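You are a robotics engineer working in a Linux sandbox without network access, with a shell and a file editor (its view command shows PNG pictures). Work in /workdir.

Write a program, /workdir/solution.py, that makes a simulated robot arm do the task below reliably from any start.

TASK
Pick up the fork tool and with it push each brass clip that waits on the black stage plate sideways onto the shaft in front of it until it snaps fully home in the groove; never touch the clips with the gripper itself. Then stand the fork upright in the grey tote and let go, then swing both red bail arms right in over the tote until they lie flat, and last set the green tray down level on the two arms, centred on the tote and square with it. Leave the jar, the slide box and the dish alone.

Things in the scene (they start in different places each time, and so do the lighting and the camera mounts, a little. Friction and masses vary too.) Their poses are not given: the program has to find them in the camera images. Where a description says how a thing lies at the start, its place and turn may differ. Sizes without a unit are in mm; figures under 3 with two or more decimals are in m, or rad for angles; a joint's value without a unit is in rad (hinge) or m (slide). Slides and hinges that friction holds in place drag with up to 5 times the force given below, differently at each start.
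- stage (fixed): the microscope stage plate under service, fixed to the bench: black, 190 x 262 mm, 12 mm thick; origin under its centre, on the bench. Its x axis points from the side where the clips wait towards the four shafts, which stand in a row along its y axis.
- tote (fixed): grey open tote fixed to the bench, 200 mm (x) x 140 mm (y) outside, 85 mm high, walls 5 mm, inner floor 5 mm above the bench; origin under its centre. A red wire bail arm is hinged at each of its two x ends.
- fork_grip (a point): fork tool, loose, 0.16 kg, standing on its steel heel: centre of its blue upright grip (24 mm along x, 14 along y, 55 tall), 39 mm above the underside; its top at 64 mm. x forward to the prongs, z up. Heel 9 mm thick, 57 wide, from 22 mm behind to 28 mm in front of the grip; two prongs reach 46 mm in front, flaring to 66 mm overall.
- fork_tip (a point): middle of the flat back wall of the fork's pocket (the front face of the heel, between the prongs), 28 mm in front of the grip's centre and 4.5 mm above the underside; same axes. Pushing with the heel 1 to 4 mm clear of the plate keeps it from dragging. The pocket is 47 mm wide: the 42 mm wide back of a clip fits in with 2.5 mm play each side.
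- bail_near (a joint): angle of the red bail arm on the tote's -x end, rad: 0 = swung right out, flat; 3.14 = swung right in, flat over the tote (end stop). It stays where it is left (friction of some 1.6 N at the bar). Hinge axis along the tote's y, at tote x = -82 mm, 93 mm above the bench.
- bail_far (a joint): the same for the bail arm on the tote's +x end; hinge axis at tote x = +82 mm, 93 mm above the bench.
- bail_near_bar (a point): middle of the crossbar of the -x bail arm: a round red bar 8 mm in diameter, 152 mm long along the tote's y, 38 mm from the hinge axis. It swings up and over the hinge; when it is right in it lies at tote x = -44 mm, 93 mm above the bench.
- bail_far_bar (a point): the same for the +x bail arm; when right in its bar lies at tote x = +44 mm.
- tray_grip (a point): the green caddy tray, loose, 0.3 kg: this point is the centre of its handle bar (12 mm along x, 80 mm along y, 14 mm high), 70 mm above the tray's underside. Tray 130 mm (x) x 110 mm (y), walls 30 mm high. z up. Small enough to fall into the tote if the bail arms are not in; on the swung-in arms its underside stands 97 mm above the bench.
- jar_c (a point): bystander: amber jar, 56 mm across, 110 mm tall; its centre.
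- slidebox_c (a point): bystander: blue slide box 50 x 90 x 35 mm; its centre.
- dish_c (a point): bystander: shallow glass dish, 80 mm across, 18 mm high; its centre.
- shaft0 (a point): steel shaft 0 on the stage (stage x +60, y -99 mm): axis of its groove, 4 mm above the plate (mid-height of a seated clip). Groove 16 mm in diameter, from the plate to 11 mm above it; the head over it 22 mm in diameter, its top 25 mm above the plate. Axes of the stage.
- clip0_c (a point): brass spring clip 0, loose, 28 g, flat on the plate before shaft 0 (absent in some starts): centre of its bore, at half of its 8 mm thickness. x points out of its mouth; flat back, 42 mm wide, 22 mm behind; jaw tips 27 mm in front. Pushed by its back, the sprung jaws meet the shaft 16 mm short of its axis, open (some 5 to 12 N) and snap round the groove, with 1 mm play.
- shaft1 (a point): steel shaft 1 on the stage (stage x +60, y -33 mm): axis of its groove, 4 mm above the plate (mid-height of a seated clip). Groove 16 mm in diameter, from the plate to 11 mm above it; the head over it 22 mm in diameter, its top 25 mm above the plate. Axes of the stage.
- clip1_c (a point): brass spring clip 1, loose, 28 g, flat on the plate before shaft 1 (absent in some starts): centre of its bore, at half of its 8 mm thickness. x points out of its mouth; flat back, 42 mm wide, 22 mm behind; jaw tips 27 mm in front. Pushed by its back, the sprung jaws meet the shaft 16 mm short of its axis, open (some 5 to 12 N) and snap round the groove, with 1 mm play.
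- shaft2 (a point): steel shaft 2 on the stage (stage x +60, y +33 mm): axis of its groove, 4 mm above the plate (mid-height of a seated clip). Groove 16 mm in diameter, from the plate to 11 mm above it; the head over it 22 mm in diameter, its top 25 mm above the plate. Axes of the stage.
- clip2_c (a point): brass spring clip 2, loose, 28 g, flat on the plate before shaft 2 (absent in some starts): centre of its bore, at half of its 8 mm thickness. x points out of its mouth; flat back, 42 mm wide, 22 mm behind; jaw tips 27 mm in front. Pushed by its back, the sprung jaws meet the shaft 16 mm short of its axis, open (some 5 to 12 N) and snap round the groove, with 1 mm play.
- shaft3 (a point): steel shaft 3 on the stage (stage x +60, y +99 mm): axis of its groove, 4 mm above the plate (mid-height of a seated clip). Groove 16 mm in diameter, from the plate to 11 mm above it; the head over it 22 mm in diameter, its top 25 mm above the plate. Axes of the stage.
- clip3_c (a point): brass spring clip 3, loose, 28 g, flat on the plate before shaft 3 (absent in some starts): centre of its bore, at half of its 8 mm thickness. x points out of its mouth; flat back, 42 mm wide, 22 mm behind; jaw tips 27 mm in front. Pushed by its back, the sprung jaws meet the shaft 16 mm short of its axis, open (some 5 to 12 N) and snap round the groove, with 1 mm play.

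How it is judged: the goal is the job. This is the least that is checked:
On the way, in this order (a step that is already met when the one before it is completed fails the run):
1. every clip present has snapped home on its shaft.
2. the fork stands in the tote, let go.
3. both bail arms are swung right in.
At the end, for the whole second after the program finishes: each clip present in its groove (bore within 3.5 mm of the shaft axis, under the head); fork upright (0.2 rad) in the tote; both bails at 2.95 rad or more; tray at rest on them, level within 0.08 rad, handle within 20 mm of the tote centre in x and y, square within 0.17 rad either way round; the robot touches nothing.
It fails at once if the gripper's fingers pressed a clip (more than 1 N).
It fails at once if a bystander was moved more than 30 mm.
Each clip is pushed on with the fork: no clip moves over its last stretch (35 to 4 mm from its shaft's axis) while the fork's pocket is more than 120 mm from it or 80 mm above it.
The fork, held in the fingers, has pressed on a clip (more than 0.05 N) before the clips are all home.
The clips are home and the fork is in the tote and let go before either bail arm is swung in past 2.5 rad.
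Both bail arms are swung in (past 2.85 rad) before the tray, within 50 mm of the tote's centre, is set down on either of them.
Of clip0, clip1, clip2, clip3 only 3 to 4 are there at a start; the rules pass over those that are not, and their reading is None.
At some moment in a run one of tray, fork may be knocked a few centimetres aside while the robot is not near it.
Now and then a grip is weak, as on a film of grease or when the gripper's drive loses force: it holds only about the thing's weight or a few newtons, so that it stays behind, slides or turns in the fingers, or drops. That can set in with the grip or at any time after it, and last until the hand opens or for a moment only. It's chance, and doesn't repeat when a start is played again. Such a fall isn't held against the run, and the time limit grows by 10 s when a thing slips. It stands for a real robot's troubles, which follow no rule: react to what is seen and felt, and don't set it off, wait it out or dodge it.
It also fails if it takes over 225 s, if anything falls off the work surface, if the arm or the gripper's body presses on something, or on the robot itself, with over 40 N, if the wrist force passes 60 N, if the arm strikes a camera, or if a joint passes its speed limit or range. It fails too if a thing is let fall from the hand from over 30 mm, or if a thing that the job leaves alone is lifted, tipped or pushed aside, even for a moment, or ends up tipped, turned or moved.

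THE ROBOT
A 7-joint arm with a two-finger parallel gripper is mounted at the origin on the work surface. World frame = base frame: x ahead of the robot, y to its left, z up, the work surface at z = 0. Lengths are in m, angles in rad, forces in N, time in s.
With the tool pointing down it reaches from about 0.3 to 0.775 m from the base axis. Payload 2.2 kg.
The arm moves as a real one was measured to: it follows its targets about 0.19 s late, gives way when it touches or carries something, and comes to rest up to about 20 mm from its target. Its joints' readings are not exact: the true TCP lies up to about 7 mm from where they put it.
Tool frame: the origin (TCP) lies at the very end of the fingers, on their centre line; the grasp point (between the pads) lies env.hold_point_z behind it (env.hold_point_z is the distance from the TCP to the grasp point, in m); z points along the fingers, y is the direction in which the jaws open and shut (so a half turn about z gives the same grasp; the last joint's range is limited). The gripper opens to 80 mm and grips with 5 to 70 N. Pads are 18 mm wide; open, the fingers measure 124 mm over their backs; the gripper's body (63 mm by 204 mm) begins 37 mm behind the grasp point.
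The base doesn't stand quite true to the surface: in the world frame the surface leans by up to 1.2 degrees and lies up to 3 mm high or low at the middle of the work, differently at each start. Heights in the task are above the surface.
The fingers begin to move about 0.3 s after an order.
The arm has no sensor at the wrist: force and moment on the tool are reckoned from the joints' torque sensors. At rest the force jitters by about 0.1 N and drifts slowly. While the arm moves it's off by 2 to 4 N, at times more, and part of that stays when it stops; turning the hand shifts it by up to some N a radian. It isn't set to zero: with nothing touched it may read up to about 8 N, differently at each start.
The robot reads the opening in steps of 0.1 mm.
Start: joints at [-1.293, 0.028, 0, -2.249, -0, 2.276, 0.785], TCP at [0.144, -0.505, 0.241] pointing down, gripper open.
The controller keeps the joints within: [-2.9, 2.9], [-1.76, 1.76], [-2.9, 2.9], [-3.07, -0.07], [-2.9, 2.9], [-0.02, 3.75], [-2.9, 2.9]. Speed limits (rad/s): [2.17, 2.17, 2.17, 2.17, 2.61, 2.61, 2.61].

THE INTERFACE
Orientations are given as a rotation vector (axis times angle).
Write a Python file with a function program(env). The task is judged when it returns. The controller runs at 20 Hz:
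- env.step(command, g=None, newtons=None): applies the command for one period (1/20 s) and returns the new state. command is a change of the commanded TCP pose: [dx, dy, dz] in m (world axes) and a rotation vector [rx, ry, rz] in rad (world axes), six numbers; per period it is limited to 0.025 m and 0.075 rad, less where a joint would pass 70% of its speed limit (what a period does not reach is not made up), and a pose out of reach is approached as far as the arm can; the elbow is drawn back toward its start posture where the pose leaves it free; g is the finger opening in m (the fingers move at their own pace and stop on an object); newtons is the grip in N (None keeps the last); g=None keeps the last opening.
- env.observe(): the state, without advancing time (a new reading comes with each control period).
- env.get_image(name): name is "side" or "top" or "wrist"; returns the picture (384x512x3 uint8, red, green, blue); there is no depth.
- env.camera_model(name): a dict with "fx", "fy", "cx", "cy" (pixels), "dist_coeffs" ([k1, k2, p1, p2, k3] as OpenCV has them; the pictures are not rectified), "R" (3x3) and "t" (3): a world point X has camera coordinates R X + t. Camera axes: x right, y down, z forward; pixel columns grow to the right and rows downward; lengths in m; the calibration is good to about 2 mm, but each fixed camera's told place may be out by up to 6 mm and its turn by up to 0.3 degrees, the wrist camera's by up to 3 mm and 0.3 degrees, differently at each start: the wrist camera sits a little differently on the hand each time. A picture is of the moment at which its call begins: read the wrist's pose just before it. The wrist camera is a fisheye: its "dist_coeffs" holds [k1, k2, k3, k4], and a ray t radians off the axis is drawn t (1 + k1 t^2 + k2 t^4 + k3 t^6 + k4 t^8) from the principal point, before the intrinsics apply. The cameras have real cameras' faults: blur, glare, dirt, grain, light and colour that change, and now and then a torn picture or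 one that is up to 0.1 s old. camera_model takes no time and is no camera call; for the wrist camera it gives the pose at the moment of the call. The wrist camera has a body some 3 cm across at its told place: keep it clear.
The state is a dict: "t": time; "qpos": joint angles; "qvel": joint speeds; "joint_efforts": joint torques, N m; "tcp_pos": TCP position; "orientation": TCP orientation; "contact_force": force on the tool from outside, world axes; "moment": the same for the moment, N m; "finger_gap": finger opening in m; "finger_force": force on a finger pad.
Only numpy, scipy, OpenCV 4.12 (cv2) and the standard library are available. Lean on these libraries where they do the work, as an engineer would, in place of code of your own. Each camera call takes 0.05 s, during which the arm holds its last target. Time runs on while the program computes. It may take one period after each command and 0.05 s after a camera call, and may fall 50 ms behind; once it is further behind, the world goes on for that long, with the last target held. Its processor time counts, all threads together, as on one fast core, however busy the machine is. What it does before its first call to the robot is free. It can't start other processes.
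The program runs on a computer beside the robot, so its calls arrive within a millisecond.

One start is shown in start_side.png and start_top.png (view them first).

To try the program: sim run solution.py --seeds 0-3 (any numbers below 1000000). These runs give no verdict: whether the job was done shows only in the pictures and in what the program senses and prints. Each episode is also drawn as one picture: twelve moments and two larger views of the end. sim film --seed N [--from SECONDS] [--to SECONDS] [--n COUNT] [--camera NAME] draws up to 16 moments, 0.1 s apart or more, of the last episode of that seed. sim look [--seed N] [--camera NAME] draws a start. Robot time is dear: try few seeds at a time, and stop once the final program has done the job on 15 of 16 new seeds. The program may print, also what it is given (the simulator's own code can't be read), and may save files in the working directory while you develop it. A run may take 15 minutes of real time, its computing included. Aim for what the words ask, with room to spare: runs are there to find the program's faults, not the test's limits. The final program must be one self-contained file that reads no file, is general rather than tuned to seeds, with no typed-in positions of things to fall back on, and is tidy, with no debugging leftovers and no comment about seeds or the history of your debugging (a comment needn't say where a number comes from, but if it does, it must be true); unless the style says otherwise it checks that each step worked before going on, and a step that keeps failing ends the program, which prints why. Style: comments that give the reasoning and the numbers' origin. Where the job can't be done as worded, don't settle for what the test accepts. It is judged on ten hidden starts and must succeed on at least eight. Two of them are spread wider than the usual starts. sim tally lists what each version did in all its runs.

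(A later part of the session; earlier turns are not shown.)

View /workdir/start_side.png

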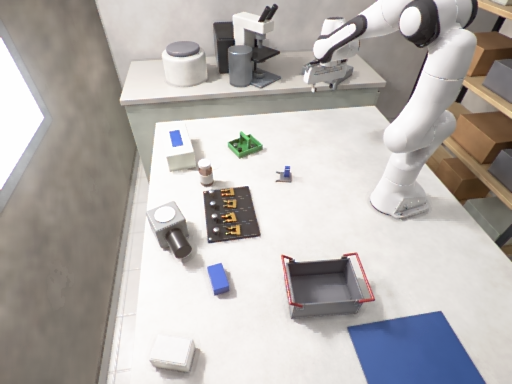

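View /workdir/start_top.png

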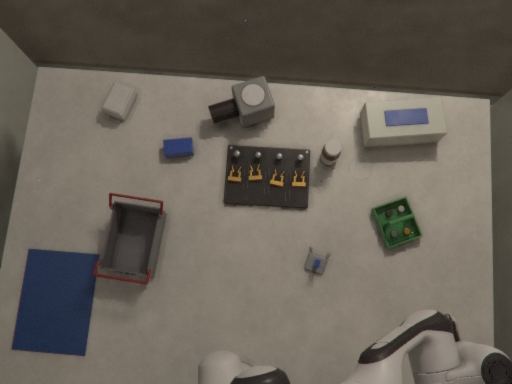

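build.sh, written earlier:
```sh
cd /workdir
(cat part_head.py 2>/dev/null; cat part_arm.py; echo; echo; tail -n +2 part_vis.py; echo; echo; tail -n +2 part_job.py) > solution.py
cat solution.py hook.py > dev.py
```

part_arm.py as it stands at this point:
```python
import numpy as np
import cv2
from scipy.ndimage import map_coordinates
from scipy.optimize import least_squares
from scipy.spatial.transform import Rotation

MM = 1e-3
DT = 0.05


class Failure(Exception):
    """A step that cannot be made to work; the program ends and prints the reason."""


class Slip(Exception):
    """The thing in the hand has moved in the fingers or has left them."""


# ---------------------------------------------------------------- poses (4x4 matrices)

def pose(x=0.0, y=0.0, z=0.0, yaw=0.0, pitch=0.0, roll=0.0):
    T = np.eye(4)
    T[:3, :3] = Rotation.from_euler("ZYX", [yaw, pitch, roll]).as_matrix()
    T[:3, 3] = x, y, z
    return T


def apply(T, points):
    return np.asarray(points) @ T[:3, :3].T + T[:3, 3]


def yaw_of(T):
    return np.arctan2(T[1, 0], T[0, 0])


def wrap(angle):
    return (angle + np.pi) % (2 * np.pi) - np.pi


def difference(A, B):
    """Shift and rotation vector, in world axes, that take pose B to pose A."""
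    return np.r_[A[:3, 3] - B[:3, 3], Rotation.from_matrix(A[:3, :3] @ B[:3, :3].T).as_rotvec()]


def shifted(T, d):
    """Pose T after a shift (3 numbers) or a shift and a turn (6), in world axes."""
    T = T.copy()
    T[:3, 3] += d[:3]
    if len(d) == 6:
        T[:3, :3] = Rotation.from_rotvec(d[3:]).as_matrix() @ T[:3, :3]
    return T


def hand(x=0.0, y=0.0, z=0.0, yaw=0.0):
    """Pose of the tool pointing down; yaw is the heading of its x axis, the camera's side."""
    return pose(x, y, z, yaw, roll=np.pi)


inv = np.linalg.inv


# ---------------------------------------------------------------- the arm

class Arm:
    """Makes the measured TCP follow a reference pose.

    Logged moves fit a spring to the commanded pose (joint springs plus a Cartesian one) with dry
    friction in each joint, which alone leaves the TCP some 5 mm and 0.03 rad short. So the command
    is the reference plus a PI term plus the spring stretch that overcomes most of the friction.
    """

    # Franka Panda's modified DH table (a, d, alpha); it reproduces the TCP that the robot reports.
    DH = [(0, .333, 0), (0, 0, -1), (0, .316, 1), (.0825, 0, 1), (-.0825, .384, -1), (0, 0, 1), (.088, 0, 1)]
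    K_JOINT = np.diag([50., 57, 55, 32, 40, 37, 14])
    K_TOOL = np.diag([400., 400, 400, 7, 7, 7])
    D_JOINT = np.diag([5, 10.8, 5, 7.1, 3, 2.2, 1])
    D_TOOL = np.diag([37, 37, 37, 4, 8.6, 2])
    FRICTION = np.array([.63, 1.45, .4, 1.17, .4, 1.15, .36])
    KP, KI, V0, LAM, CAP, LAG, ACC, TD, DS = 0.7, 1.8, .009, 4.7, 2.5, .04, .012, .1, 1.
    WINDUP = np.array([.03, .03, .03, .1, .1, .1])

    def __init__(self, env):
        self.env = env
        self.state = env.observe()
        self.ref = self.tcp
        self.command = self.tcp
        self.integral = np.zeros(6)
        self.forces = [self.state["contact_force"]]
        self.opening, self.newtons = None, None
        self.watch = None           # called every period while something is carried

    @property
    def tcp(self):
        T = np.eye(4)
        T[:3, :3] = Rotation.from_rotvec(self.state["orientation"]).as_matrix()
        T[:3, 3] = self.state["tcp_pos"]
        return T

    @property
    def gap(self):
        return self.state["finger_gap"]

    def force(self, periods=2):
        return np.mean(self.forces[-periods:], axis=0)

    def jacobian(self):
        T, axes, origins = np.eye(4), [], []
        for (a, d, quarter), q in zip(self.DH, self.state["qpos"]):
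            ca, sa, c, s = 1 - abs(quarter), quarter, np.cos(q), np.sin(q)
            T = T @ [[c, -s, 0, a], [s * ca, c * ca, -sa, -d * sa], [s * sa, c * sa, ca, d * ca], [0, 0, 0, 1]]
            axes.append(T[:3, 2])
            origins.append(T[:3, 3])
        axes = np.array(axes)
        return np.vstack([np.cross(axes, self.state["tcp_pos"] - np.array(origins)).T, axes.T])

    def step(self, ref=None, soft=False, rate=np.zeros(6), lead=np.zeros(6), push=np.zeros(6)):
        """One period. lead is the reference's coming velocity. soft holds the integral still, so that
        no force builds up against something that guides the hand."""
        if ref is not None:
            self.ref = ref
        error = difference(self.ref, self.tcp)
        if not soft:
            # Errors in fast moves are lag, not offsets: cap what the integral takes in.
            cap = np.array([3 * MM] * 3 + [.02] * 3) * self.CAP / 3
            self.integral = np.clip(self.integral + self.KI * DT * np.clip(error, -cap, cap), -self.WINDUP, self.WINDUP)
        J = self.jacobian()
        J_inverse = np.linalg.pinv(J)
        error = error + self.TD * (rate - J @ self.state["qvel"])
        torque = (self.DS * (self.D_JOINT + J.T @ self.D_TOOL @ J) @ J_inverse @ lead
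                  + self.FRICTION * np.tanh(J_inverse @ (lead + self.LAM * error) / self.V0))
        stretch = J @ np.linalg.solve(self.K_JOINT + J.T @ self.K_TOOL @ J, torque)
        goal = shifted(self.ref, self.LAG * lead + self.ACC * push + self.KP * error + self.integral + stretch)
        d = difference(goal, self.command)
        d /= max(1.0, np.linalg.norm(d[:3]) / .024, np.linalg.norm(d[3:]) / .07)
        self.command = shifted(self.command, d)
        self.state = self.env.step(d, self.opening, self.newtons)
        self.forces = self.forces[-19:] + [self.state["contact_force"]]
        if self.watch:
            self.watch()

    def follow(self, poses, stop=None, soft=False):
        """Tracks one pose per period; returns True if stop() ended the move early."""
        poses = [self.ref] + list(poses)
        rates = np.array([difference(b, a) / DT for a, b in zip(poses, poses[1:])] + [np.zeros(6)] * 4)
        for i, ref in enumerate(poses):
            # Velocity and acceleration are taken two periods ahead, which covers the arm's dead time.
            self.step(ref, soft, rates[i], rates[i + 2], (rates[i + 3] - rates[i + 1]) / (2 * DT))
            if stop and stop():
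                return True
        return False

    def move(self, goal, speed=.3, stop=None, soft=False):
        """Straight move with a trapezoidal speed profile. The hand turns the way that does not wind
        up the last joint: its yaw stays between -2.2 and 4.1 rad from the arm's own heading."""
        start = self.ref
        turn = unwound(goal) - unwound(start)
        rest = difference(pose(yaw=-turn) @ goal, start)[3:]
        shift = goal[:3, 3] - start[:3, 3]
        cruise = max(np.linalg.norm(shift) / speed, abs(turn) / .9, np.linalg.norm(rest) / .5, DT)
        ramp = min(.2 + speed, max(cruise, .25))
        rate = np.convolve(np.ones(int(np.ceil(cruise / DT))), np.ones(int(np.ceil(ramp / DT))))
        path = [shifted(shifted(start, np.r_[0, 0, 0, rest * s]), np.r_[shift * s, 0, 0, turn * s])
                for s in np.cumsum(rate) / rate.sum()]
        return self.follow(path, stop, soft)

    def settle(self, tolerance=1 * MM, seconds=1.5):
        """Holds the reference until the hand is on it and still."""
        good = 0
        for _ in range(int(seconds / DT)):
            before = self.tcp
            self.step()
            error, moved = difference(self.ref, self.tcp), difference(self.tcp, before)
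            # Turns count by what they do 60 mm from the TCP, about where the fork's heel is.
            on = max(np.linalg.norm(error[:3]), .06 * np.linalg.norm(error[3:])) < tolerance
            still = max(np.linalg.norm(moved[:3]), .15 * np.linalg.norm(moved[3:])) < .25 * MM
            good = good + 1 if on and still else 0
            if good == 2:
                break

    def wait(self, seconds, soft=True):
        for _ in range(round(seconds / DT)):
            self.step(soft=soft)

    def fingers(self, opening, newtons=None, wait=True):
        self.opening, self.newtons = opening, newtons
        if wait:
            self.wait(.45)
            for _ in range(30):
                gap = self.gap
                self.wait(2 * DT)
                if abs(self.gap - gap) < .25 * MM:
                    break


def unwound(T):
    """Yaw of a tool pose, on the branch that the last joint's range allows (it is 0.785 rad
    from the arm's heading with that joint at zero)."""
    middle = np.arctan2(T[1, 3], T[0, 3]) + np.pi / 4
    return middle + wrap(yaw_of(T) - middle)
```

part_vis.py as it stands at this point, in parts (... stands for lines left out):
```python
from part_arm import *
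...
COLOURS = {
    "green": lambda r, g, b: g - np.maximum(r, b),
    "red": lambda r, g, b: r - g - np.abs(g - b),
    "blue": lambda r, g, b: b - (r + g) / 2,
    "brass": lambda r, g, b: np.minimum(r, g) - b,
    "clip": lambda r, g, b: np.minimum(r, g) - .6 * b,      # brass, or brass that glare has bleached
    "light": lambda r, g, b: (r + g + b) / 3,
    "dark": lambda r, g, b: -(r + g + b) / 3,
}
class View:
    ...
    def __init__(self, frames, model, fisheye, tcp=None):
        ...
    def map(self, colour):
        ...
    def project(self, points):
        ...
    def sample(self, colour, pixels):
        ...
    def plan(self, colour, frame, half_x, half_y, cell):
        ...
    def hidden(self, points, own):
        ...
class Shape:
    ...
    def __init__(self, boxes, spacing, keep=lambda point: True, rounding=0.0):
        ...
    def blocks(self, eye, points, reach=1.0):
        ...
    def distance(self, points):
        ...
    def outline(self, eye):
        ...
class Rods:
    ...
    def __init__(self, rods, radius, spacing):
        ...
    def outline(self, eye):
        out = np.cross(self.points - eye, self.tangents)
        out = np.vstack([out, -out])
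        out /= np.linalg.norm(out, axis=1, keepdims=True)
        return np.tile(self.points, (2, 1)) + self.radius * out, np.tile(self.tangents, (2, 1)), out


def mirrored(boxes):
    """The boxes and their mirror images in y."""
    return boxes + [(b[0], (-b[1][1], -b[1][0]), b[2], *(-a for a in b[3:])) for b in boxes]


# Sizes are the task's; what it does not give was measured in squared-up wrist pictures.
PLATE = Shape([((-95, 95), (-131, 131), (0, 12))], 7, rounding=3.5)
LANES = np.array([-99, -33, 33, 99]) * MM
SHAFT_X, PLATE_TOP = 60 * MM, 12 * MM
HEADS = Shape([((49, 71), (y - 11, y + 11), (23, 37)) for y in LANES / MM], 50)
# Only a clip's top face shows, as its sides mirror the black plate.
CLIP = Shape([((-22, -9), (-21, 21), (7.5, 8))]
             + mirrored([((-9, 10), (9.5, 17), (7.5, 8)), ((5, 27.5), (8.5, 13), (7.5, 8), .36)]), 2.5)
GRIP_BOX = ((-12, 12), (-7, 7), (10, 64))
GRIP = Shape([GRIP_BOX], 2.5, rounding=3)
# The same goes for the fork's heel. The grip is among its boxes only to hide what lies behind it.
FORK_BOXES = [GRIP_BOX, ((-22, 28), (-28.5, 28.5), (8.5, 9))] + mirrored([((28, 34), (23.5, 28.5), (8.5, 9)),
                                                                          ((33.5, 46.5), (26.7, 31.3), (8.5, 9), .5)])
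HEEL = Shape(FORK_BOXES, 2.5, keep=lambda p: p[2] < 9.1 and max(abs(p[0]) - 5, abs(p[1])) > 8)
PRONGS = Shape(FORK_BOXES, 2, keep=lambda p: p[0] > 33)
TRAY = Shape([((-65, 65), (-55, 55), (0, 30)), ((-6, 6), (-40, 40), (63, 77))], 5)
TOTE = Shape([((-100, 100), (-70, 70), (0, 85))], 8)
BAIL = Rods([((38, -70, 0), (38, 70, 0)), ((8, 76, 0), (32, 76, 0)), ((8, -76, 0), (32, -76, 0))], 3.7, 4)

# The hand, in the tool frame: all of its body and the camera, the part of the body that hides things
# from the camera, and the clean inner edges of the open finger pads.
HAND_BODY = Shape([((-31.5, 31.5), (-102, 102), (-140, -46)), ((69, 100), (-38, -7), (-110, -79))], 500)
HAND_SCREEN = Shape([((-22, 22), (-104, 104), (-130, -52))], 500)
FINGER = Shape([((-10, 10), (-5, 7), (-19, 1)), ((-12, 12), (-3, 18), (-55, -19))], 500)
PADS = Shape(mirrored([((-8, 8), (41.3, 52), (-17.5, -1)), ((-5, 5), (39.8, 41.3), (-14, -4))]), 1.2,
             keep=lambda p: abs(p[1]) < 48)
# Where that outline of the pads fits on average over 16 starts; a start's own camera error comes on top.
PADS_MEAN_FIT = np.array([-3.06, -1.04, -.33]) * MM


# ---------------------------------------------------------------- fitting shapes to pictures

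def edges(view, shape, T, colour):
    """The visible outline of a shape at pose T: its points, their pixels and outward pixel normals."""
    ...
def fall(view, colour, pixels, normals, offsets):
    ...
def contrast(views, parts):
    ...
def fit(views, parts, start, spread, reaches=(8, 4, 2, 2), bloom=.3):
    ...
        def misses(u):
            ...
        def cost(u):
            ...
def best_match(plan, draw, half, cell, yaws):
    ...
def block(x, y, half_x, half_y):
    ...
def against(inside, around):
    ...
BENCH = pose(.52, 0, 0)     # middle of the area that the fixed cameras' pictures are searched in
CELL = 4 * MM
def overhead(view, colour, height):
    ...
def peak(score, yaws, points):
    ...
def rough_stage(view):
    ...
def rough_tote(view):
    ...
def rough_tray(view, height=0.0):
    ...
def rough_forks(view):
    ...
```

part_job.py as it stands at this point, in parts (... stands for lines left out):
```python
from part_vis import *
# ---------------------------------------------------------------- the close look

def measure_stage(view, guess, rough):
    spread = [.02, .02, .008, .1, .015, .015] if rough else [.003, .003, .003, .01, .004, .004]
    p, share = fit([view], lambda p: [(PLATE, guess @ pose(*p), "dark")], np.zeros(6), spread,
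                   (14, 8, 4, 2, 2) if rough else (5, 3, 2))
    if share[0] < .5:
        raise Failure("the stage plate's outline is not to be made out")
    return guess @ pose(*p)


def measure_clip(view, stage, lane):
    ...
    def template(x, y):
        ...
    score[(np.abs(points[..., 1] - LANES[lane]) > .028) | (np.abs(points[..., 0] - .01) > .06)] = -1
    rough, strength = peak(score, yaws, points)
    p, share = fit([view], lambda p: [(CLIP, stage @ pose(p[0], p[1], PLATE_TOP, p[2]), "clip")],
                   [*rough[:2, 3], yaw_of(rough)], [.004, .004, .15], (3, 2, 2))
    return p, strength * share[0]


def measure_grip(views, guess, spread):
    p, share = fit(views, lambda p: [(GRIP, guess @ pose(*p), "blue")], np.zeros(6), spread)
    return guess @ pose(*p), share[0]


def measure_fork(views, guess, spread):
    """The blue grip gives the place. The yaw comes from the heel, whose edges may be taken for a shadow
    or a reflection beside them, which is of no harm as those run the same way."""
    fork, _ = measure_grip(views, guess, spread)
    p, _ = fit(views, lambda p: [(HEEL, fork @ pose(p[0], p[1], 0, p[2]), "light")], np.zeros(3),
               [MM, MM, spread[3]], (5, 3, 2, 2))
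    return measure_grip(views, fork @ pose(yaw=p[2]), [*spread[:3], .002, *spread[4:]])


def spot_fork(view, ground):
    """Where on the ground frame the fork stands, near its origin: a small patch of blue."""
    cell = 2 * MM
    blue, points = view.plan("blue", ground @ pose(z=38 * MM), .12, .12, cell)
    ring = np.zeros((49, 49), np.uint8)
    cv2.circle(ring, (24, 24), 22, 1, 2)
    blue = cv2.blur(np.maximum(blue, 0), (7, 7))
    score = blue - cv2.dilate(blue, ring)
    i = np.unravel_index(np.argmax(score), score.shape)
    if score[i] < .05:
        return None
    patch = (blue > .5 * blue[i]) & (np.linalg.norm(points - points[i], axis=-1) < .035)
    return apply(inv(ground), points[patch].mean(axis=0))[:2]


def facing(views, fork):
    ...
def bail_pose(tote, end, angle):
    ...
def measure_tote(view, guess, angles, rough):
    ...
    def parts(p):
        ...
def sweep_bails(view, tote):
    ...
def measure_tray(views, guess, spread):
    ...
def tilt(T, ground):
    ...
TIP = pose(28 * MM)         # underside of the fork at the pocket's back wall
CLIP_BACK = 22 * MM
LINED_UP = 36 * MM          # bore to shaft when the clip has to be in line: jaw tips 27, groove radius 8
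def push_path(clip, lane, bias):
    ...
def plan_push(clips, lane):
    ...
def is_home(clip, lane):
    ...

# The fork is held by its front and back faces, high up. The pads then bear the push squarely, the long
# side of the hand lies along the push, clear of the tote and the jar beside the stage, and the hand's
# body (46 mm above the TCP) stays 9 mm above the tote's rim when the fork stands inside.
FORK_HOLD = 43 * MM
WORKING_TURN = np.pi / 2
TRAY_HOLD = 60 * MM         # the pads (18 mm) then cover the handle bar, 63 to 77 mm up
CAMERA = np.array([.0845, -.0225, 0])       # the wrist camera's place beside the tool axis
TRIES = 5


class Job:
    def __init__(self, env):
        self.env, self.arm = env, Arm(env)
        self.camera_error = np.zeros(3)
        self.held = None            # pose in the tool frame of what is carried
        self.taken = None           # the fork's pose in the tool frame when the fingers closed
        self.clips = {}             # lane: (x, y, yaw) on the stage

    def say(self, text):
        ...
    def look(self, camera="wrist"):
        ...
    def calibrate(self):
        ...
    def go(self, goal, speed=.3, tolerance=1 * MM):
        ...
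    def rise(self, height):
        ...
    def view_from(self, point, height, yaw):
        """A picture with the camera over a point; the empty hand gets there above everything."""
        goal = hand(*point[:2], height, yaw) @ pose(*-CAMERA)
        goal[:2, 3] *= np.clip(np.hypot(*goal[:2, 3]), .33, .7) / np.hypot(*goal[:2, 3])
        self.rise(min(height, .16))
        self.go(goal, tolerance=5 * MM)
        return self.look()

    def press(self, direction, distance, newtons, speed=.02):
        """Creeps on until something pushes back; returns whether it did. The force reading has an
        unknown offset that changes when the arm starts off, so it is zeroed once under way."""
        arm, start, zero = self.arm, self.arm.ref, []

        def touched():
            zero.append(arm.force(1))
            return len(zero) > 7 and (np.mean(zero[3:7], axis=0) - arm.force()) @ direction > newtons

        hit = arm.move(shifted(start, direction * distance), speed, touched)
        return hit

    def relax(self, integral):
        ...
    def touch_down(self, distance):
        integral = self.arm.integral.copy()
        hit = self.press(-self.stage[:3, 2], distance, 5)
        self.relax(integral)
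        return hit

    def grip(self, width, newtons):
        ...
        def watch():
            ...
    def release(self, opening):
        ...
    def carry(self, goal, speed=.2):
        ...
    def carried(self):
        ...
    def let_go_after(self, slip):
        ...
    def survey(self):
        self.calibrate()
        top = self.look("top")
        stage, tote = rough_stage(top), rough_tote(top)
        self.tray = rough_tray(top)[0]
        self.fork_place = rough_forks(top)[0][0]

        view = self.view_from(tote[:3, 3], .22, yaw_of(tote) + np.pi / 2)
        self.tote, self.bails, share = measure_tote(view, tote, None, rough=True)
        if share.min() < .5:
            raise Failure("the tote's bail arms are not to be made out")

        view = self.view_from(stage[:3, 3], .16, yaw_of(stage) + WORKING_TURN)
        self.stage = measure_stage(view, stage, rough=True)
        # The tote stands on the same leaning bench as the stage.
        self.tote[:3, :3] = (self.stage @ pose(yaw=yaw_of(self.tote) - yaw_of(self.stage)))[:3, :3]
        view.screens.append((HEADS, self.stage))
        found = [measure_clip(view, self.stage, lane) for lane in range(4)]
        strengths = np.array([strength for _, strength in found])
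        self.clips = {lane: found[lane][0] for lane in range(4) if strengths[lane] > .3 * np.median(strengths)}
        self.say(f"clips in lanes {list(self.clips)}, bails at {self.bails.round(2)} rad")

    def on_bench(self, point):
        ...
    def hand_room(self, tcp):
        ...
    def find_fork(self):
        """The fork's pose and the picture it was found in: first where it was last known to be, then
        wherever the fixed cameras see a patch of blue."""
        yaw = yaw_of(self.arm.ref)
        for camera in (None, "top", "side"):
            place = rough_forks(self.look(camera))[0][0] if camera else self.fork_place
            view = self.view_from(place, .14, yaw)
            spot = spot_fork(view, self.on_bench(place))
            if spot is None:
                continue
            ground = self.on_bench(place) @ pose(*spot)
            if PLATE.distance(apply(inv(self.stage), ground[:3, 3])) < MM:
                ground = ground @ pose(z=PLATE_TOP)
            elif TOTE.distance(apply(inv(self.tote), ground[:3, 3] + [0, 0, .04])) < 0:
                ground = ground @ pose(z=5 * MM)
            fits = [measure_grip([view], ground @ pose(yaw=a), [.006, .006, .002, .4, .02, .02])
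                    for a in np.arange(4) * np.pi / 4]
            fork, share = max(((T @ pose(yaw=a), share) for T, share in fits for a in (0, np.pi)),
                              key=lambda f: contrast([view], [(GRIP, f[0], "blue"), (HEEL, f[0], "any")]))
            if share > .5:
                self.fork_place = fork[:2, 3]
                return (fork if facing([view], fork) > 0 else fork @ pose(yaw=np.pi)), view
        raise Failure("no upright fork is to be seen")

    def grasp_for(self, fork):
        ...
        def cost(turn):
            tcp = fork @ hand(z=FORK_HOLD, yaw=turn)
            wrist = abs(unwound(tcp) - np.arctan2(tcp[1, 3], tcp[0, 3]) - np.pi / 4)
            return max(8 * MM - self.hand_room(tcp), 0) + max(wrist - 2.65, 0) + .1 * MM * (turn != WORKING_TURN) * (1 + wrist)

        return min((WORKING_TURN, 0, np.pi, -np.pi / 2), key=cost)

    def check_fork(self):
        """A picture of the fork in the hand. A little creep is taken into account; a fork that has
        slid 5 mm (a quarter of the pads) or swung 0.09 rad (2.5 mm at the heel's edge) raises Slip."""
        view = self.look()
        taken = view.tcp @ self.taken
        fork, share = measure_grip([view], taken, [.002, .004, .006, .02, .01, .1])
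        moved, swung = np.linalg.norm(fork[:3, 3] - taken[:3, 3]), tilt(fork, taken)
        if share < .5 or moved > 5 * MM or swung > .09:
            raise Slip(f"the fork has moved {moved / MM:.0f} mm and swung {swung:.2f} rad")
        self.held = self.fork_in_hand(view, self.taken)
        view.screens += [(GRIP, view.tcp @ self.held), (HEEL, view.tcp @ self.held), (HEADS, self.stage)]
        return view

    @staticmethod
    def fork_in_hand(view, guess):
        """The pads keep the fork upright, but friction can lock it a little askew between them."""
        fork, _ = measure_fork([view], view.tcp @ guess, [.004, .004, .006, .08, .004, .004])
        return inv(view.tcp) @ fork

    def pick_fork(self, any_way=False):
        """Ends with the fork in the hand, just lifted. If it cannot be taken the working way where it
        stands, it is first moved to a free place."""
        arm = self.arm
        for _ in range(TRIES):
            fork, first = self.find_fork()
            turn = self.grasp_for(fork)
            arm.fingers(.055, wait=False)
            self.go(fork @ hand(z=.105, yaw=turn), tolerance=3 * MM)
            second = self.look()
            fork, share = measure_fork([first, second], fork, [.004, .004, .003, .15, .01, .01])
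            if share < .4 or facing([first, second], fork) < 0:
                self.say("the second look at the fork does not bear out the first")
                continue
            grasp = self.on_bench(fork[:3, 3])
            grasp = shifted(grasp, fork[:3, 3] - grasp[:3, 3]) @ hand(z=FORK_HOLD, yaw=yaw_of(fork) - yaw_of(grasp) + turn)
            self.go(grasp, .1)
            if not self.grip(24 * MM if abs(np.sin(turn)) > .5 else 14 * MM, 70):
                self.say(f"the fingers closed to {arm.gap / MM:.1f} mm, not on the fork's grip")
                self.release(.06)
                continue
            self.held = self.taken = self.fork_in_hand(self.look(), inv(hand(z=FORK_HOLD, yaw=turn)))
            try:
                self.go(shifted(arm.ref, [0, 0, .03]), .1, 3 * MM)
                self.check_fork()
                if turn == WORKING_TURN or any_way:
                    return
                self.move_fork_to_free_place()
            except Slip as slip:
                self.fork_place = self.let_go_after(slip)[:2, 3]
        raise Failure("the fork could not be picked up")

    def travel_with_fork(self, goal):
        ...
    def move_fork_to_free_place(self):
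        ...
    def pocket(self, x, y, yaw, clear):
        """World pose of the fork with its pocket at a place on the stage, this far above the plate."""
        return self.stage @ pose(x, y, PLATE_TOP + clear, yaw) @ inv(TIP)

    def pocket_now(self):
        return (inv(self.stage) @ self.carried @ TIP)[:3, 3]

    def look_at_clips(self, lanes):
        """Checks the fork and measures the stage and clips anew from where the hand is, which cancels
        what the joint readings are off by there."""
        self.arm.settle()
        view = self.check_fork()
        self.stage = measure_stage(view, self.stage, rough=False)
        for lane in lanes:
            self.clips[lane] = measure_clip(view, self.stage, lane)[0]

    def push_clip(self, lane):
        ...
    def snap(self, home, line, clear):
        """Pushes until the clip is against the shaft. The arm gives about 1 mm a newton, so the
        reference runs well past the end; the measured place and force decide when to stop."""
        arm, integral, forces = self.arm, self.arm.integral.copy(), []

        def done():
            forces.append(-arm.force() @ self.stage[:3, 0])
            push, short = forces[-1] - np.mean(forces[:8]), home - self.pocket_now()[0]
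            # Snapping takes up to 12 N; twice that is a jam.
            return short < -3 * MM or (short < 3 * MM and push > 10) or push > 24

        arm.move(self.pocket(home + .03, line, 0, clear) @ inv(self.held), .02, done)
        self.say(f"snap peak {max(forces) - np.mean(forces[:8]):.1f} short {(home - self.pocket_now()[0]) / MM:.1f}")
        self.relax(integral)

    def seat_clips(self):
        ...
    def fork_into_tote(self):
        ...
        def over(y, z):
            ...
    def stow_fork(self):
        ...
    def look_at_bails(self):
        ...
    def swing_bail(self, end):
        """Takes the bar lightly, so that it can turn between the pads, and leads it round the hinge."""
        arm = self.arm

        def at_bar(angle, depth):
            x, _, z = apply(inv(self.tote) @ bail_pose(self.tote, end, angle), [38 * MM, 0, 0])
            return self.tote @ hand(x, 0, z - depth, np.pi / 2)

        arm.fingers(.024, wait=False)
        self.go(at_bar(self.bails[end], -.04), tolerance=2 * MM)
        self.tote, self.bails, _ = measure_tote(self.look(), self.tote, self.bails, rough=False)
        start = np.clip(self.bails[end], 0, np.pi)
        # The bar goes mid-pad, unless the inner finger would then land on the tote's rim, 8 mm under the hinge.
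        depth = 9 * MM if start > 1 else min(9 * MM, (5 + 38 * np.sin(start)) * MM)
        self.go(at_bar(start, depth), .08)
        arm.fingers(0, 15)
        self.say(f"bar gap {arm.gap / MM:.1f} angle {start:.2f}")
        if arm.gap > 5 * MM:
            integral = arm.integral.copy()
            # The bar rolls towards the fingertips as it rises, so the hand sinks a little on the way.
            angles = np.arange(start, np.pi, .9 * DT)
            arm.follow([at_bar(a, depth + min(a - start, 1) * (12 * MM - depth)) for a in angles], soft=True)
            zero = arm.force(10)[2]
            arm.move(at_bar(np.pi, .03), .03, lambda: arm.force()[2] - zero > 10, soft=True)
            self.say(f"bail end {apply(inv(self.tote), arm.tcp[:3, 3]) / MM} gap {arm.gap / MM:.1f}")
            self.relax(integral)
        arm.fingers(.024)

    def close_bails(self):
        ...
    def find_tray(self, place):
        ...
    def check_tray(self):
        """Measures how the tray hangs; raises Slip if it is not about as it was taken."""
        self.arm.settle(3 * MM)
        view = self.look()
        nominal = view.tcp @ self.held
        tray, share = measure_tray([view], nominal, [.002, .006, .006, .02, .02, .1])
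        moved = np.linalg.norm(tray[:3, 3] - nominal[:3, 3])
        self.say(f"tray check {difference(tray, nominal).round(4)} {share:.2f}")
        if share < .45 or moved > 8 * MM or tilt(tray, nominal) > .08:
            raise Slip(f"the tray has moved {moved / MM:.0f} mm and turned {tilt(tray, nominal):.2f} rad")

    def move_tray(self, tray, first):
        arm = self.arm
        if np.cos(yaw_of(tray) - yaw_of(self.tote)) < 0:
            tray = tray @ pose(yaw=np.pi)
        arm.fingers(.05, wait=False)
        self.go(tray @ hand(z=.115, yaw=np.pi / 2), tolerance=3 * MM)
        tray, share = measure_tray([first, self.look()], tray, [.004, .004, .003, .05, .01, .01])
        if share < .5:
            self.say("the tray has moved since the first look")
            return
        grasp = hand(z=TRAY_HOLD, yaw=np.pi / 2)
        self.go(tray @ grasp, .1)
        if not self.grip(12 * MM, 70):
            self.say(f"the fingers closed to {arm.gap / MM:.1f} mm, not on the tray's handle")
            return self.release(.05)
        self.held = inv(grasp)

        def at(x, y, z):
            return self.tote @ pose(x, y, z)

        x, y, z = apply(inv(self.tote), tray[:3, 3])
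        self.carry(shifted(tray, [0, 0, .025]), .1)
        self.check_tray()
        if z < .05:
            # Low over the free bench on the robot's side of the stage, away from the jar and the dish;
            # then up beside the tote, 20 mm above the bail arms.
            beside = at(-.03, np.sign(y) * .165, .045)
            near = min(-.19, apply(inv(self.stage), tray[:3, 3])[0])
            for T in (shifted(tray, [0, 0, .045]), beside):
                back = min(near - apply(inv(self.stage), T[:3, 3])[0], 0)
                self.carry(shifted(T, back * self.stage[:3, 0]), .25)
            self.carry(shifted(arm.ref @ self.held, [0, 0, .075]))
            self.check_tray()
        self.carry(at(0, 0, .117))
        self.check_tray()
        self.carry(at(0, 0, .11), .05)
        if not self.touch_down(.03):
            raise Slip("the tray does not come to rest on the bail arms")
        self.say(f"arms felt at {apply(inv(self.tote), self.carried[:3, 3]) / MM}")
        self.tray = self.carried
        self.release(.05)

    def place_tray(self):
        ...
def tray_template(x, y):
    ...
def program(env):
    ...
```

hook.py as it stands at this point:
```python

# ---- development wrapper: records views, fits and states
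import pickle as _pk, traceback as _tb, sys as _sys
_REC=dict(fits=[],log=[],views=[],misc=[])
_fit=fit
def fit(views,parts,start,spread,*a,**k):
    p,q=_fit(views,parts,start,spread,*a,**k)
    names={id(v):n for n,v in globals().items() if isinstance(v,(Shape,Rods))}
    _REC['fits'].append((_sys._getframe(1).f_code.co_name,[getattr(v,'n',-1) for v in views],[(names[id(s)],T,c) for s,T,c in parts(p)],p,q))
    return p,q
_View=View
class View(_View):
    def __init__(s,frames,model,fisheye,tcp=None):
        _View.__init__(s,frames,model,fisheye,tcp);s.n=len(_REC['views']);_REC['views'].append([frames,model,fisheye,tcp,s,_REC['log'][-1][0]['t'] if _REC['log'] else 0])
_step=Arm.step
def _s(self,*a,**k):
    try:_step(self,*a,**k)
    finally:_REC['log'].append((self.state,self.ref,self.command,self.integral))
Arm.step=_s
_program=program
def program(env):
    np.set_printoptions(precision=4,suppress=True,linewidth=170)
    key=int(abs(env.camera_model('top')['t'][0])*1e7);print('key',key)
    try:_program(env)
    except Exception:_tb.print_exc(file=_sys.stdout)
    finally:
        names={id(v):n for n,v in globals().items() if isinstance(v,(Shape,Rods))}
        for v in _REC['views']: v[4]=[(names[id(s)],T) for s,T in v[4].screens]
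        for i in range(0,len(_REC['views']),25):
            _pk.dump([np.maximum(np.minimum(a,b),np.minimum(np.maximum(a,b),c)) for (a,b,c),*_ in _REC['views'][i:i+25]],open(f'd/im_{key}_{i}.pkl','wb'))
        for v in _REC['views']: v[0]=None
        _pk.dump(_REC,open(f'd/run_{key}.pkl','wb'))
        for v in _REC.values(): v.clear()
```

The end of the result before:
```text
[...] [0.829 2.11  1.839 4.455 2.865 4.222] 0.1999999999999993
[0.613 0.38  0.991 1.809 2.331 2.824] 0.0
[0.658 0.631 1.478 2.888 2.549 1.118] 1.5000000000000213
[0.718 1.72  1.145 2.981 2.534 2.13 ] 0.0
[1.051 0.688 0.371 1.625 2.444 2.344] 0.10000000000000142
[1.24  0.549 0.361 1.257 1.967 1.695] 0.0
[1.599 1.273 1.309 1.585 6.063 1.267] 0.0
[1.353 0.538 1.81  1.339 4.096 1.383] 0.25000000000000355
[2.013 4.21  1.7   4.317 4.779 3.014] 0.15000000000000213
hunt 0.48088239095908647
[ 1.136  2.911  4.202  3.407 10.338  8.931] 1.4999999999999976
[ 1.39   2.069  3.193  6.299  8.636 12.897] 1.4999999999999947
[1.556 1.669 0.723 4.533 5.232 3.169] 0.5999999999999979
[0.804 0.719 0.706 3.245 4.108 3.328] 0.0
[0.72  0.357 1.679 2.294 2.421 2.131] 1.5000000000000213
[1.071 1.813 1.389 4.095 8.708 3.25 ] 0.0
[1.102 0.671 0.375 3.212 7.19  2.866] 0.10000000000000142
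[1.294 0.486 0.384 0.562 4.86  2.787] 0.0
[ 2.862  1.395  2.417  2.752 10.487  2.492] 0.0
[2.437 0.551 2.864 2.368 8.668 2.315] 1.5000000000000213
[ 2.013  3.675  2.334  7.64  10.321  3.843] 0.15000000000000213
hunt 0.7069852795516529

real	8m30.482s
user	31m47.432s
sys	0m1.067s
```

```bash
cd /workdir; python3 - <<'E'
s=open('part_arm.py').read()
s=s.replace("np.array([.63, 1.45, .4, 1.17, .4, 1.15, .36])","np.array([.3, 1.3, .2, 1.05, .2, 1.05, .32])").replace("0.7, 1.8, .009, 4.7, 2.5, .04, .012, .1, 1.","1.05, 1.5, .012, 4.5, 2, .02, .003, .075, .82")
open('part_arm.py','w').write(s)

s=open('part_vis.py').read()
s=s.replace('''def mirrored(boxes)''','''class Discs:
    """Level discs of one radius, seen from above; centres and radius in mm."""

    def __init__(self, centres, radius):
        angles = np.tile(np.linspace(0, 2 * np.pi, 40, endpoint=False), len(centres))
        self.out = np.c_[np.cos(angles), np.sin(angles), 0 * angles]
        self.points = (np.repeat(centres, 40, axis=0) + radius * self.out) * MM

    def outline(self, eye):
        return self.points, np.cross([0, 0, 1], self.out), self.out


def mirrored(boxes)''')
s=s.replace("# Only a clip's top","HEAD_TOPS = Discs([(60, y, 36) for y in LANES / MM], 11)\n# Only a clip's top")
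s=s.replace("# The same goes for the fork's heel.","GRIP_ENDS = Shape([GRIP_BOX], 1.5, rounding=3, keep=lambda p: abs(p[2] - 37) > 23.9)\n# The same goes for the fork's heel.")
s=s.replace("((69, 100), (-38, -7), (-110, -79))], 500)","((69, 100), (-38, -7), (-110, -79)),\n                   ((-12, 12), (-50, 50), (-46, 0))], 500)")
s=s.replace("np.array([-3.06, -1.04, -.33]) * MM","np.array([-3.06, 0, -.33]) * MM")
open('part_vis.py','w').write(s)

s=open('part_job.py').read()
a=s.index("def measure_stage");b=s.index("def measure_grip")
s=s[:a]+'''def measure_stage(view, guess):
    """The stage seen from above. A hard shadow can pass for the plate's edge, so the shafts' heads,
    which are what the clips must meet, have a say in the last step."""
    spread = [.02, .02, .008, .1, .015, .015]
    p, _ = fit([view], lambda p: [(PLATE, guess @ pose(*p), "dark")], np.zeros(6), spread, (14, 8, 4, 2))
    p, share = fit([view], lambda p: [(PLATE, guess @ pose(*p), "dark"), (HEAD_TOPS, guess @ pose(*p), "light")],
                   p, spread, (4, 3, 2, 2))
    if share.min() < .4:
        raise Failure("the stage and its shafts are not to be made out")
    return guess @ pose(*p)


def clip_template(x, y):
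    distance = CLIP.distance(np.stack([x, y, np.full_like(x, 7.75)], axis=-1) * MM)
    return against(distance < 0, distance < 5 * MM)


def measure_clip(view, stage, lane):
    """The clip in a lane as (x, y, yaw) on the stage, and how strongly its outline shows."""
    cell = 1.5 * MM
    plan, points = view.plan("brass", stage @ pose(0, LANES[lane], PLATE_TOP + 8 * MM), .099, .06, cell)
    score, yaws = best_match(plan, clip_template, .036, cell, np.radians(np.arange(-48, 49, 8)))
    points = apply(inv(stage), points)
    score[(np.abs(points[..., 1] - LANES[lane]) > .028) | (np.abs(points[..., 0] - .01) > .06)] = -1
    rough, _ = peak(score, yaws, points)

    def parts(p):
        return [(CLIP, stage @ pose(p[0], p[1], PLATE_TOP, p[2]), "clip")]

    p, share = fit([view], parts, [*rough[:2, 3], yaw_of(rough)], [.004, .004, .15], (3, 2, 2))
    return p, share[0] * contrast([view], parts(p))


'''+s[b:]
a=s.index("def measure_fork");b=s.index("def spot_fork")
s=s[:a]+'''def heel_yaw(views, fork, spread):
    """How far the fork is turned from a pose, by its heel, and the share of the heel's outline seen.
    An edge may be taken for a shadow or a reflection beside it, but those run the same way."""
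    p, share = fit(views, lambda p: [(HEEL, fork @ pose(p[0], p[1], 0, p[2]), "light")], np.zeros(3),
                   [MM, MM, spread], (5, 3, 2, 2))
    return p[2], share[0]


def measure_fork(views, guess):
    """A standing fork: its place by the blue grip, its yaw by the heel."""
    fork, _ = measure_grip(views, guess, [.004, .004, .002, .15, .01, .01])
    return measure_grip(views, fork @ pose(yaw=heel_yaw(views, fork, .15)[0]), [.004, .004, .002, .002, .01, .01])


def measure_held_fork(view, guess):
    """The fork's pose in the tool frame. The pads keep it upright and centred, so it can only lie off
    towards the camera and in height; the grip's top and foot, seen at different slants, give both.
    (The grip's width would too, but it seems to change with the light.)"""
    def held(p):
        return shifted(guess, p)

    p, share = fit([view], lambda p: [(GRIP_ENDS, view.tcp @ held(p), "blue")], np.zeros(3), [.005, .0005, .007], bloom=.01)
    return held(p), share[0]


'''+s[b:]
s=s.replace("measure_stage(view, stage, rough=True)","measure_stage(view, stage)").replace("> .3 * np.median(strengths)","> .4 * np.median(strengths)")
s=s.replace('''        self.say(f"clips in lanes''','''        self.say(f"strengths {strengths}")
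        self.say(f"clips in lanes''')
a=s.index("    def check_fork");b=s.index("    def pick_fork")
s=s[:a]+'''    def check_fork(self):
        """A picture of the fork in the hand. A little creep is taken into account; a fork that seems
        7 mm from where it was taken (a slide of 7 mm, or a swing of 0.07 rad) raises Slip."""
        view = self.look()
        now, share = measure_held_fork(view, self.taken)
        moved = np.linalg.norm(now[:3, 3] - self.taken[:3, 3])
        if share < .6 or moved > 7 * MM:
            raise Slip(f"the fork has moved {moved / MM:.0f} mm in the fingers" if share >= .6 else "the fork is not in its place")
        self.held[:3, 3] = self.along_sight(now, self.held[2, 3])[:3, 3]
        view.screens += [(GRIP, view.tcp @ self.held), (HEEL, view.tcp @ self.held), (HEADS, self.stage)]
        return view

    @staticmethod
    def along_sight(held, depth):
        """The held fork slid along the camera's line of sight to its foot, to a given depth under the
        TCP. The picture fixes that line well and the depth poorly; touch gives the depth."""
        sight = apply(held, [0, 0, 10 * MM]) + [7 * MM, 0, 0] - CAMERA
        return shifted(held, np.array([sight[0] / sight[2], 0, 1]) * (depth - held[2, 3]))

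'''+s[b:]
s=s.replace("fork, share = measure_fork([first, second], fork, [.004, .004, .003, .15, .01, .01])","fork, share = measure_fork([first, second], fork)")
s=s.replace("            self.held = self.taken = self.fork_in_hand(self.look(), inv(hand(z=FORK_HOLD, yaw=turn)))\n","            self.taken, _ = measure_held_fork(self.look(), inv(hand(z=FORK_HOLD, yaw=turn)))\n            self.held = self.taken.copy()\n")
s=s.replace("CAMERA = np.array([.0845, -.0225, 0])       # the wrist camera's place beside the tool axis","CAMERA = np.array([.0845, -.0225, -.0942])  # the wrist camera's place in the tool frame, as camera_model has it")
s=s.replace("pose(*-CAMERA)","pose(*-CAMERA[:2])")
s=s.replace("view = self.view_from(place, .14, yaw)","view = self.view_from(place, .155, yaw)")
s=s.replace('''            self.go(grasp, .1)
            if not self.grip(24 * MM if abs(np.sin(turn)) > .5 else 14 * MM, 70):
                self.say(f"the fingers closed to {arm.gap / MM:.1f} mm, not on the fork's grip")
''','''            if not (self.reach_down(grasp) and self.grip(24 * MM if abs(np.sin(turn)) > .5 else 14 * MM, 70)):
                self.say("the fingers missed the fork's grip")
''')
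s=s.replace('''        self.go(tray @ grasp, .1)
        if not self.grip(12 * MM, 70):
            self.say(f"the fingers closed to {arm.gap / MM:.1f} mm, not on the tray's handle")
''','''        if not (self.reach_down(tray @ grasp) and self.grip(12 * MM, 70)):
            self.say("the fingers missed the tray's handle")
''')
s=s.replace('''        self.go(at_bar(start, depth), .08)
        arm.fingers(0, 15)
''','''        if not self.reach_down(at_bar(start, depth)):
            return
        arm.fingers(0, 15)
''').replace("            self.relax(integral)\n        arm.fingers(.024)","            self.relax(integral)\n            self.bails[end] = np.pi\n        arm.fingers(.024)")
s=s.replace('''    def press(self''','''    def reach_down(self, goal):
        """Lowers the open hand round a thing; gives up if the fingers land on something. Moving alone
        shifts the force reading by up to 5 N."""
        arm, integral, zero = self.arm, self.arm.integral.copy(), self.arm.force(4)[2]
        if arm.move(goal, .08, lambda: arm.force()[2] - zero > 12):
            self.relax(integral)
            return False
        arm.settle()
        return True

    def press(self''')
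a=s.index("    def look_at_clips");b=s.index("    def snap(")
s=s[:a]+'''    def look_at_clip(self, lane):
        """Checks the fork and measures a lane's clip; also returns the picture."""
        self.arm.settle()
        view = self.check_fork()
        return measure_clip(view, self.stage, lane)[0], view

    def take_aim(self, lane):
        """Measures fork and clip in one picture, from just behind the clip.
        The joint readings are off by a few mm, differently from place to place. A clip that still lies
        at its known yaw has not been touched, so where it now seems to be shows that error."""
        clip, view = self.look_at_clip(lane)
        change = clip - self.clips[lane]
        if abs(change[2]) < .06 and np.hypot(*change[:2]) < 8 * MM:
            self.stage = self.stage @ pose(*change[:2])
        else:
            self.clips[lane] = clip
        # Friction can lock the fork a little askew between the pads; the heel shows well on the plate.
        askew, share = heel_yaw([view], view.tcp @ self.held, .06)
        self.say(f"aim {change} askew {askew:.3f} {share:.2f}")
        if share > .5:
            self.held, self.taken = self.held @ pose(yaw=askew), self.taken @ pose(yaw=askew)

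    def push_clip(self, lane):
        arm = self.arm
        over, clear = 13 * MM, 2 * MM       # 5 mm above the clips; the height for pushing
        entry = plan_push(self.clips, lane)[1][0]
        self.travel_with_fork(self.pocket(*entry, over))
        self.carry(self.pocket(*entry, over))
        self.take_aim(lane)
        if is_home(self.clips[lane], lane):
            return
        entry, seat, ready = plan_push(self.clips, lane)[1]

        # The push wants the height to about 1 mm, so the plate is felt for.
        self.carry(self.pocket(*entry, over), .05)
        if not self.touch_down(.03):
            raise Slip("the fork does not reach the plate")
        felt = self.pocket_now()[2] - PLATE_TOP
        self.say(f"plate felt at {felt / MM:.1f}")
        if felt > 6 * MM:
            raise Slip(f"the fork met something {felt / MM:.0f} mm above the plate")
        self.held = self.along_sight(self.held, self.held[2, 3] + felt)
        self.carry(self.pocket(*entry, clear), .03)
        arm.settle()
        self.carry(self.pocket(*seat, clear), .03)
        self.carry(self.pocket(*ready, clear), .025)

        # The jaws only gather a shaft within some 5 mm of their middle: see that the clip has come along.
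        (x, y, yaw), _ = self.look_at_clip(lane)
        tip = self.pocket_now()
        ahead, aside = x - CLIP_BACK - tip[0], y - tip[1]
        self.say(f"ready {ahead / MM:.1f} {aside / MM:.1f} {yaw:.2f} off lane {(y - LANES[lane]) / MM:.1f}")
        if abs(ahead) < 4.5 * MM and abs(aside) < 7 * MM and abs(yaw) < .15:
            # More than the pocket's play to one side can only be an error in where the fork is taken to be.
            line = LANES[lane] - (aside - np.clip(aside, -2 * MM, 2 * MM))
            self.carry(self.pocket(tip[0] + 3 * MM, line, 0, clear), .02)
            self.snap(SHAFT_X - CLIP_BACK, line, clear)
        # Back out until the prongs are off the clip.
        x, y, _ = self.pocket_now()
        self.carry(self.pocket(x - .02, y, 0, clear), .06)
        self.carry(self.pocket(x - .02, y, 0, over), .06)
        self.clips[lane], _ = self.look_at_clip(lane)

'''+s[b:]
s=s.replace("short < -3 * MM or (short < 3 * MM and push > 10)","short < -5 * MM or (short < 3 * MM and push > 10)")
s=s.replace('''        self.say(f"tray check''','''        self.held[:3, 3] = apply(inv(view.tcp), tray[:3, 3])
        self.say(f"tray check''').replace('''        nominal = view.tcp @ self.held
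        tray, share''','''        nominal = view.tcp @ self.taken
        tray, share''').replace("        self.held = inv(grasp)\n","        self.held, self.taken = inv(grasp), inv(grasp)\n").replace("or moved > 8 * MM or tilt(tray","or moved > 10 * MM or tilt(tray")
s=s.replace("# the fork's pose in the tool frame when","# the same when")
open('part_job.py','w').write(s)
s=open('hook.py').read().replace("(Shape,Rods)","(Shape,Rods,Discs)");open('hook.py','w').write(s)
E
sh build.sh; time sim run dev.py --seeds 3,5,7,13
```

```text
seed 3: ran (125.46 s, 2.56 s of it while the program computed)
  peaks (forces smoothed over 0.04 s; joint_speed as a share of its limit): {'wrist_N': 23.65, 'joint_speed': 0.46}
  printed:
    key 377160
       7.3 s  strengths [0.4574 0.4799 0.5231 0.5301]
       7.3 s  clips in lanes [0, 1, 2, 3], bails at [0.03 0.56] rad
      17.1 s  aim [-0.0002  0.005   0.0004] askew -0.019 0.80
      18.8 s  plate felt at -1.4
      23.6 s  ready 0.8 -0.6 0.00 off lane -0.7
      26.4 s  snap peak 10.9 short -1.9
      29.1 s  clip 0 lies 0.8 mm from its shaft's axis
      30.8 s  aim [ 0.0011 -0.001   0.0014] askew 0.006 0.90
      32.2 s  plate felt at 0.9
      35.0 s  ready 1.6 -1.5 -0.01 off lane -2.1
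      37.9 s  snap peak 11.6 short -1.2
      40.5 s  clip 1 lies 1.0 mm from its shaft's axis
      43.7 s  aim [ 0.0011 -0.0005 -0.0076] askew -0.001 0.86
      45.3 s  plate felt at 0.8
      49.2 s  ready 1.9 0.6 0.00 off lane -0.5
      52.0 s  snap peak 10.0 short -0.5
      54.6 s  clip 2 lies 1.2 mm from its shaft's axis
      58.0 s  aim [ 0.001  -0.0003 -0.0159] askew 0.004 0.80
      59.5 s  plate felt at 1.0
      62.7 s  ready 2.3 0.8 -0.01 off lane 0.3
      65.5 s  snap peak 10.2 short -0.2
      68.2 s  clip 3 lies 1.4 mm from its shaft's axis
      75.5 s  floor felt at 1.7
      78.5 s  the fork stands in the tote
      81.6 s  bails at [0.02 0.48] rad
      85.2 s  bar gap 7.6 angle 0.01
      89.3 s  bail end [-44.7378  -0.5422  80.1394] gap 7.6
      95.6 s  bar gap 7.6 angle 0.50
      99.1 s  bail end [43.1785  0.9747 79.4099] gap 7.6
     101.9 s  bails at [3.18 3.1 ] rad
     111.6 s  tray check [-0.0005  0.0029  0.0031 -0.0077 -0.0109 -0.0003] 0.98
     117.0 s  tray check [-0.0002  0.0028  0.0036 -0.003  -0.0151 -0.001 ] 0.99
     119.7 s  tray check [-0.0004  0.0032  0.0034  0.0022 -0.0103  0.0016] 1.00
     121.2 s  arms felt at [ 1.9936  0.8071 96.9527]
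     123.8 s  the tray rests on the bail arms, 5.4 mm off centre and 0.01 rad askew
     123.8 s  done
seed 5: ran (112.18 s, 2.03 s of it while the program computed)
  peaks (forces smoothed over 0.04 s; joint_speed as a share of its limit): {'wrist_N': 26.94, 'joint_speed': 0.48}
  printed:
    key 3578
       7.7 s  strengths [0.5206 0.5124 0.0213 0.5998]
       7.7 s  clips in lanes [0, 1, 3], bails at [0.1  0.46] rad
      18.0 s  aim [-0.0016  0.0044  0.0014] askew -0.013 0.69
      19.6 s  plate felt at -5.3
      24.6 s  ready -0.2 -1.5 0.01 off lane -1.2
      27.5 s  snap peak 10.5 short -3.0
      30.1 s  clip 0 lies 1.3 mm from its shaft's axis
      32.0 s  aim [ 0.0011 -0.0006  0.0035] askew 0.004 0.71
      33.3 s  plate felt at 1.2
      36.9 s  ready 0.5 1.0 0.01 off lane 1.5
      39.8 s  snap peak 12.2 short -2.4
      42.5 s  clip 1 lies 1.6 mm from its shaft's axis
      44.6 s  aim [ 0.0024 -0.0007 -0.0112] askew -0.009 0.54
      46.0 s  plate felt at 2.3
      49.4 s  ready 1.8 -1.1 0.00 off lane -0.7
      52.3 s  snap peak 11.1 short -0.8
      54.9 s  clip 3 lies 2.1 mm from its shaft's axis
      62.6 s  floor felt at 4.3
      65.6 s  the fork stands in the tote
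      68.9 s  bails at [0.05 0.51] rad
      73.8 s  bar gap 7.6 angle 0.03
      77.7 s  bail end [-42.4448  -0.5363  92.8376] gap 0.4
      83.8 s  bar gap 7.6 angle 0.45
      87.6 s  bail end [42.5703  0.9842 81.5133] gap 7.6
      90.3 s  bails at [3.18 3.1 ] rad
     100.1 s  tray check [-0.0005  0.0022  0.0025 -0.0034 -0.0096 -0.0004] 1.00
     104.7 s  tray check [-0.0005  0.0022  0.0029  0.001  -0.0126  0.0001] 1.00
     106.5 s  tray check [-0.0009  0.0026  0.0029  0.0106 -0.0108 -0.0002] 0.99
     108.0 s  arms felt at [ 2.0815  0.8463 96.902 ]
     110.6 s  the tray rests on the bail arms, 5.9 mm off centre and 0.01 rad askew
     110.6 s  done
seed 7: ran (111.2 s, 2.6 s of it while the program computed)
  peaks (forces smoothed over 0.04 s; joint_speed as a share of its limit): {'wrist_N': 24.15, 'joint_speed': 0.45}
  printed:
    key 769386
       7.3 s  strengths [0.5159 0.0259 0.5473 0.524 ]
       7.3 s  clips in lanes [0, 2, 3], bails at [0.35 0.36] rad
      17.1 s  aim [-0.0002  0.0053  0.0057] askew -0.006 0.73
      18.6 s  plate felt at 2.6
      23.1 s  ready -0.4 0.9 0.01 off lane 1.1
      26.0 s  snap peak 12.3 short -3.2
      28.7 s  clip 0 lies 1.8 mm from its shaft's axis
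      32.0 s  aim [ 0.0026 -0.0013 -0.0039] askew -0.003 0.84
      33.3 s  plate felt at 2.2
      36.6 s  ready 1.1 -0.5 0.01 off lane -0.6
      39.7 s  snap peak 12.4 short -2.0
      42.4 s  clip 2 lies 1.8 mm from its shaft's axis
      45.1 s  aim [ 0.0017 -0.001   0.0049] askew 0.003 0.97
      46.5 s  plate felt at 1.1
      49.2 s  ready 1.3 1.2 0.01 off lane 0.6
      52.1 s  snap peak 11.9 short -1.3
      54.8 s  clip 3 lies 1.1 mm from its shaft's axis
      61.6 s  floor felt at 3.0
      64.6 s  the fork stands in the tote
      67.9 s  bails at [0.36 0.33] rad
      71.6 s  bar gap 7.6 angle 0.37
      75.2 s  bail end [-44.2018  -0.5593  79.6329] gap 7.6
      81.5 s  bar gap 7.6 angle 0.32
      85.3 s  bail end [42.8827  1.2003 82.0568] gap 7.6
      87.9 s  bails at [3.19 3.13] rad
      98.4 s  tray check [ 0.0008  0.0033  0.0035 -0.0063 -0.0087  0.0034] 1.00
     103.4 s  tray check [-0.0003 -0.0021  0.0039  0.0126 -0.0197  0.0051] 0.82
     105.3 s  tray check [-0.0006 -0.002   0.0038  0.012  -0.0105  0.0044] 0.82
     106.9 s  arms felt at [ 2.6043  0.5929 96.1835]
     109.6 s  the tray rests on the bail arms, 7.4 mm off centre and 0.00 rad askew
     109.6 s  done
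seed 13: ran (127.04 s, 2.44 s of it while the program computed)
  peaks (forces smoothed over 0.04 s; joint_speed as a share of its limit): {'wrist_N': 26.02, 'joint_speed': 0.45}
  printed:
    key 317662
       7.1 s  strengths [0.5366 0.5559 0.6172 0.6594]
       7.1 s  clips in lanes [0, 1, 2, 3], bails at [0.26 0.42] rad
      19.2 s  aim [-0.0006  0.0029  0.0098] askew -0.016 0.73
      21.0 s  plate felt at -2.7
      25.1 s  ready -0.4 3.1 0.02 off lane 3.1
      28.0 s  snap peak 12.1 short -2.1
      30.6 s  clip 0 lies 0.3 mm from its shaft's axis
      32.5 s  aim [ 0.0011 -0.0002  0.0006] askew 0.001 0.97
      33.7 s  plate felt at 0.7
      36.4 s  ready 0.2 2.6 0.02 off lane 3.1
      39.3 s  snap peak 11.4 short -1.5
      42.0 s  clip 1 lies 1.2 mm from its shaft's axis
      44.6 s  aim [ 0.0008 -0.0002  0.0008] askew 0.004 0.73
      46.1 s  plate felt at 0.8
      49.5 s  ready 1.1 -0.8 0.01 off lane -1.2
      52.3 s  snap peak 10.7 short -1.3
      55.0 s  clip 2 lies 1.7 mm from its shaft's axis
      58.3 s  aim [ 0.0012 -0.0008 -0.0029] askew 0.005 0.72
      59.8 s  plate felt at 1.0
      62.8 s  ready 1.4 -3.2 0.03 off lane -3.5
      65.7 s  snap peak 11.1 short -0.6
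      68.3 s  clip 3 lies 80.7 mm from its shaft's axis
      71.0 s  aim [ 0.0771  0.0276 -0.1399] askew -0.003 0.75
      71.0 s  clip 3 lies 2.0 mm from its shaft's axis
      77.9 s  floor felt at 3.9
      80.8 s  the fork stands in the tote
      84.0 s  bails at [0.2  0.48] rad
      90.0 s  bar gap 7.6 angle 0.16
      93.8 s  bail end [-44.8899  -0.6954  79.4421] gap 7.6
     100.0 s  bar gap 7.6 angle 0.47
     103.8 s  bail end [42.6204  1.0994 81.825 ] gap 7.6
     106.5 s  bails at [3.17 3.12] rad
     115.5 s  tray check [ 0.0003  0.0023  0.0026 -0.0023 -0.0114  0.002 ] 1.00
     119.4 s  tray check [ 0.0001  0.0026  0.0037 -0.0034 -0.0191  0.0037] 1.00
     121.3 s  tray check [-0.0003  0.0031  0.0036 -0.0005 -0.0116  0.0034] 1.00
     122.9 s  arms felt at [ 1.5508  1.3467 96.3638]
     125.5 s  the tray rests on the bail arms, 5.0 mm off centre and 0.00 rad askew
     125.5 s  done
seed 3 drawn, picture: /workdir/pics/film_29_3.png
seed 5 drawn, picture: /workdir/pics/film_29_5.png
seed 7 drawn, picture: /workdir/pics/film_29_7.png
seed 13 drawn, picture: /workdir/pics/film_29_13.png
4 run

real	3m45.287s
user	0m0.047s
sys	0m0.008s
```

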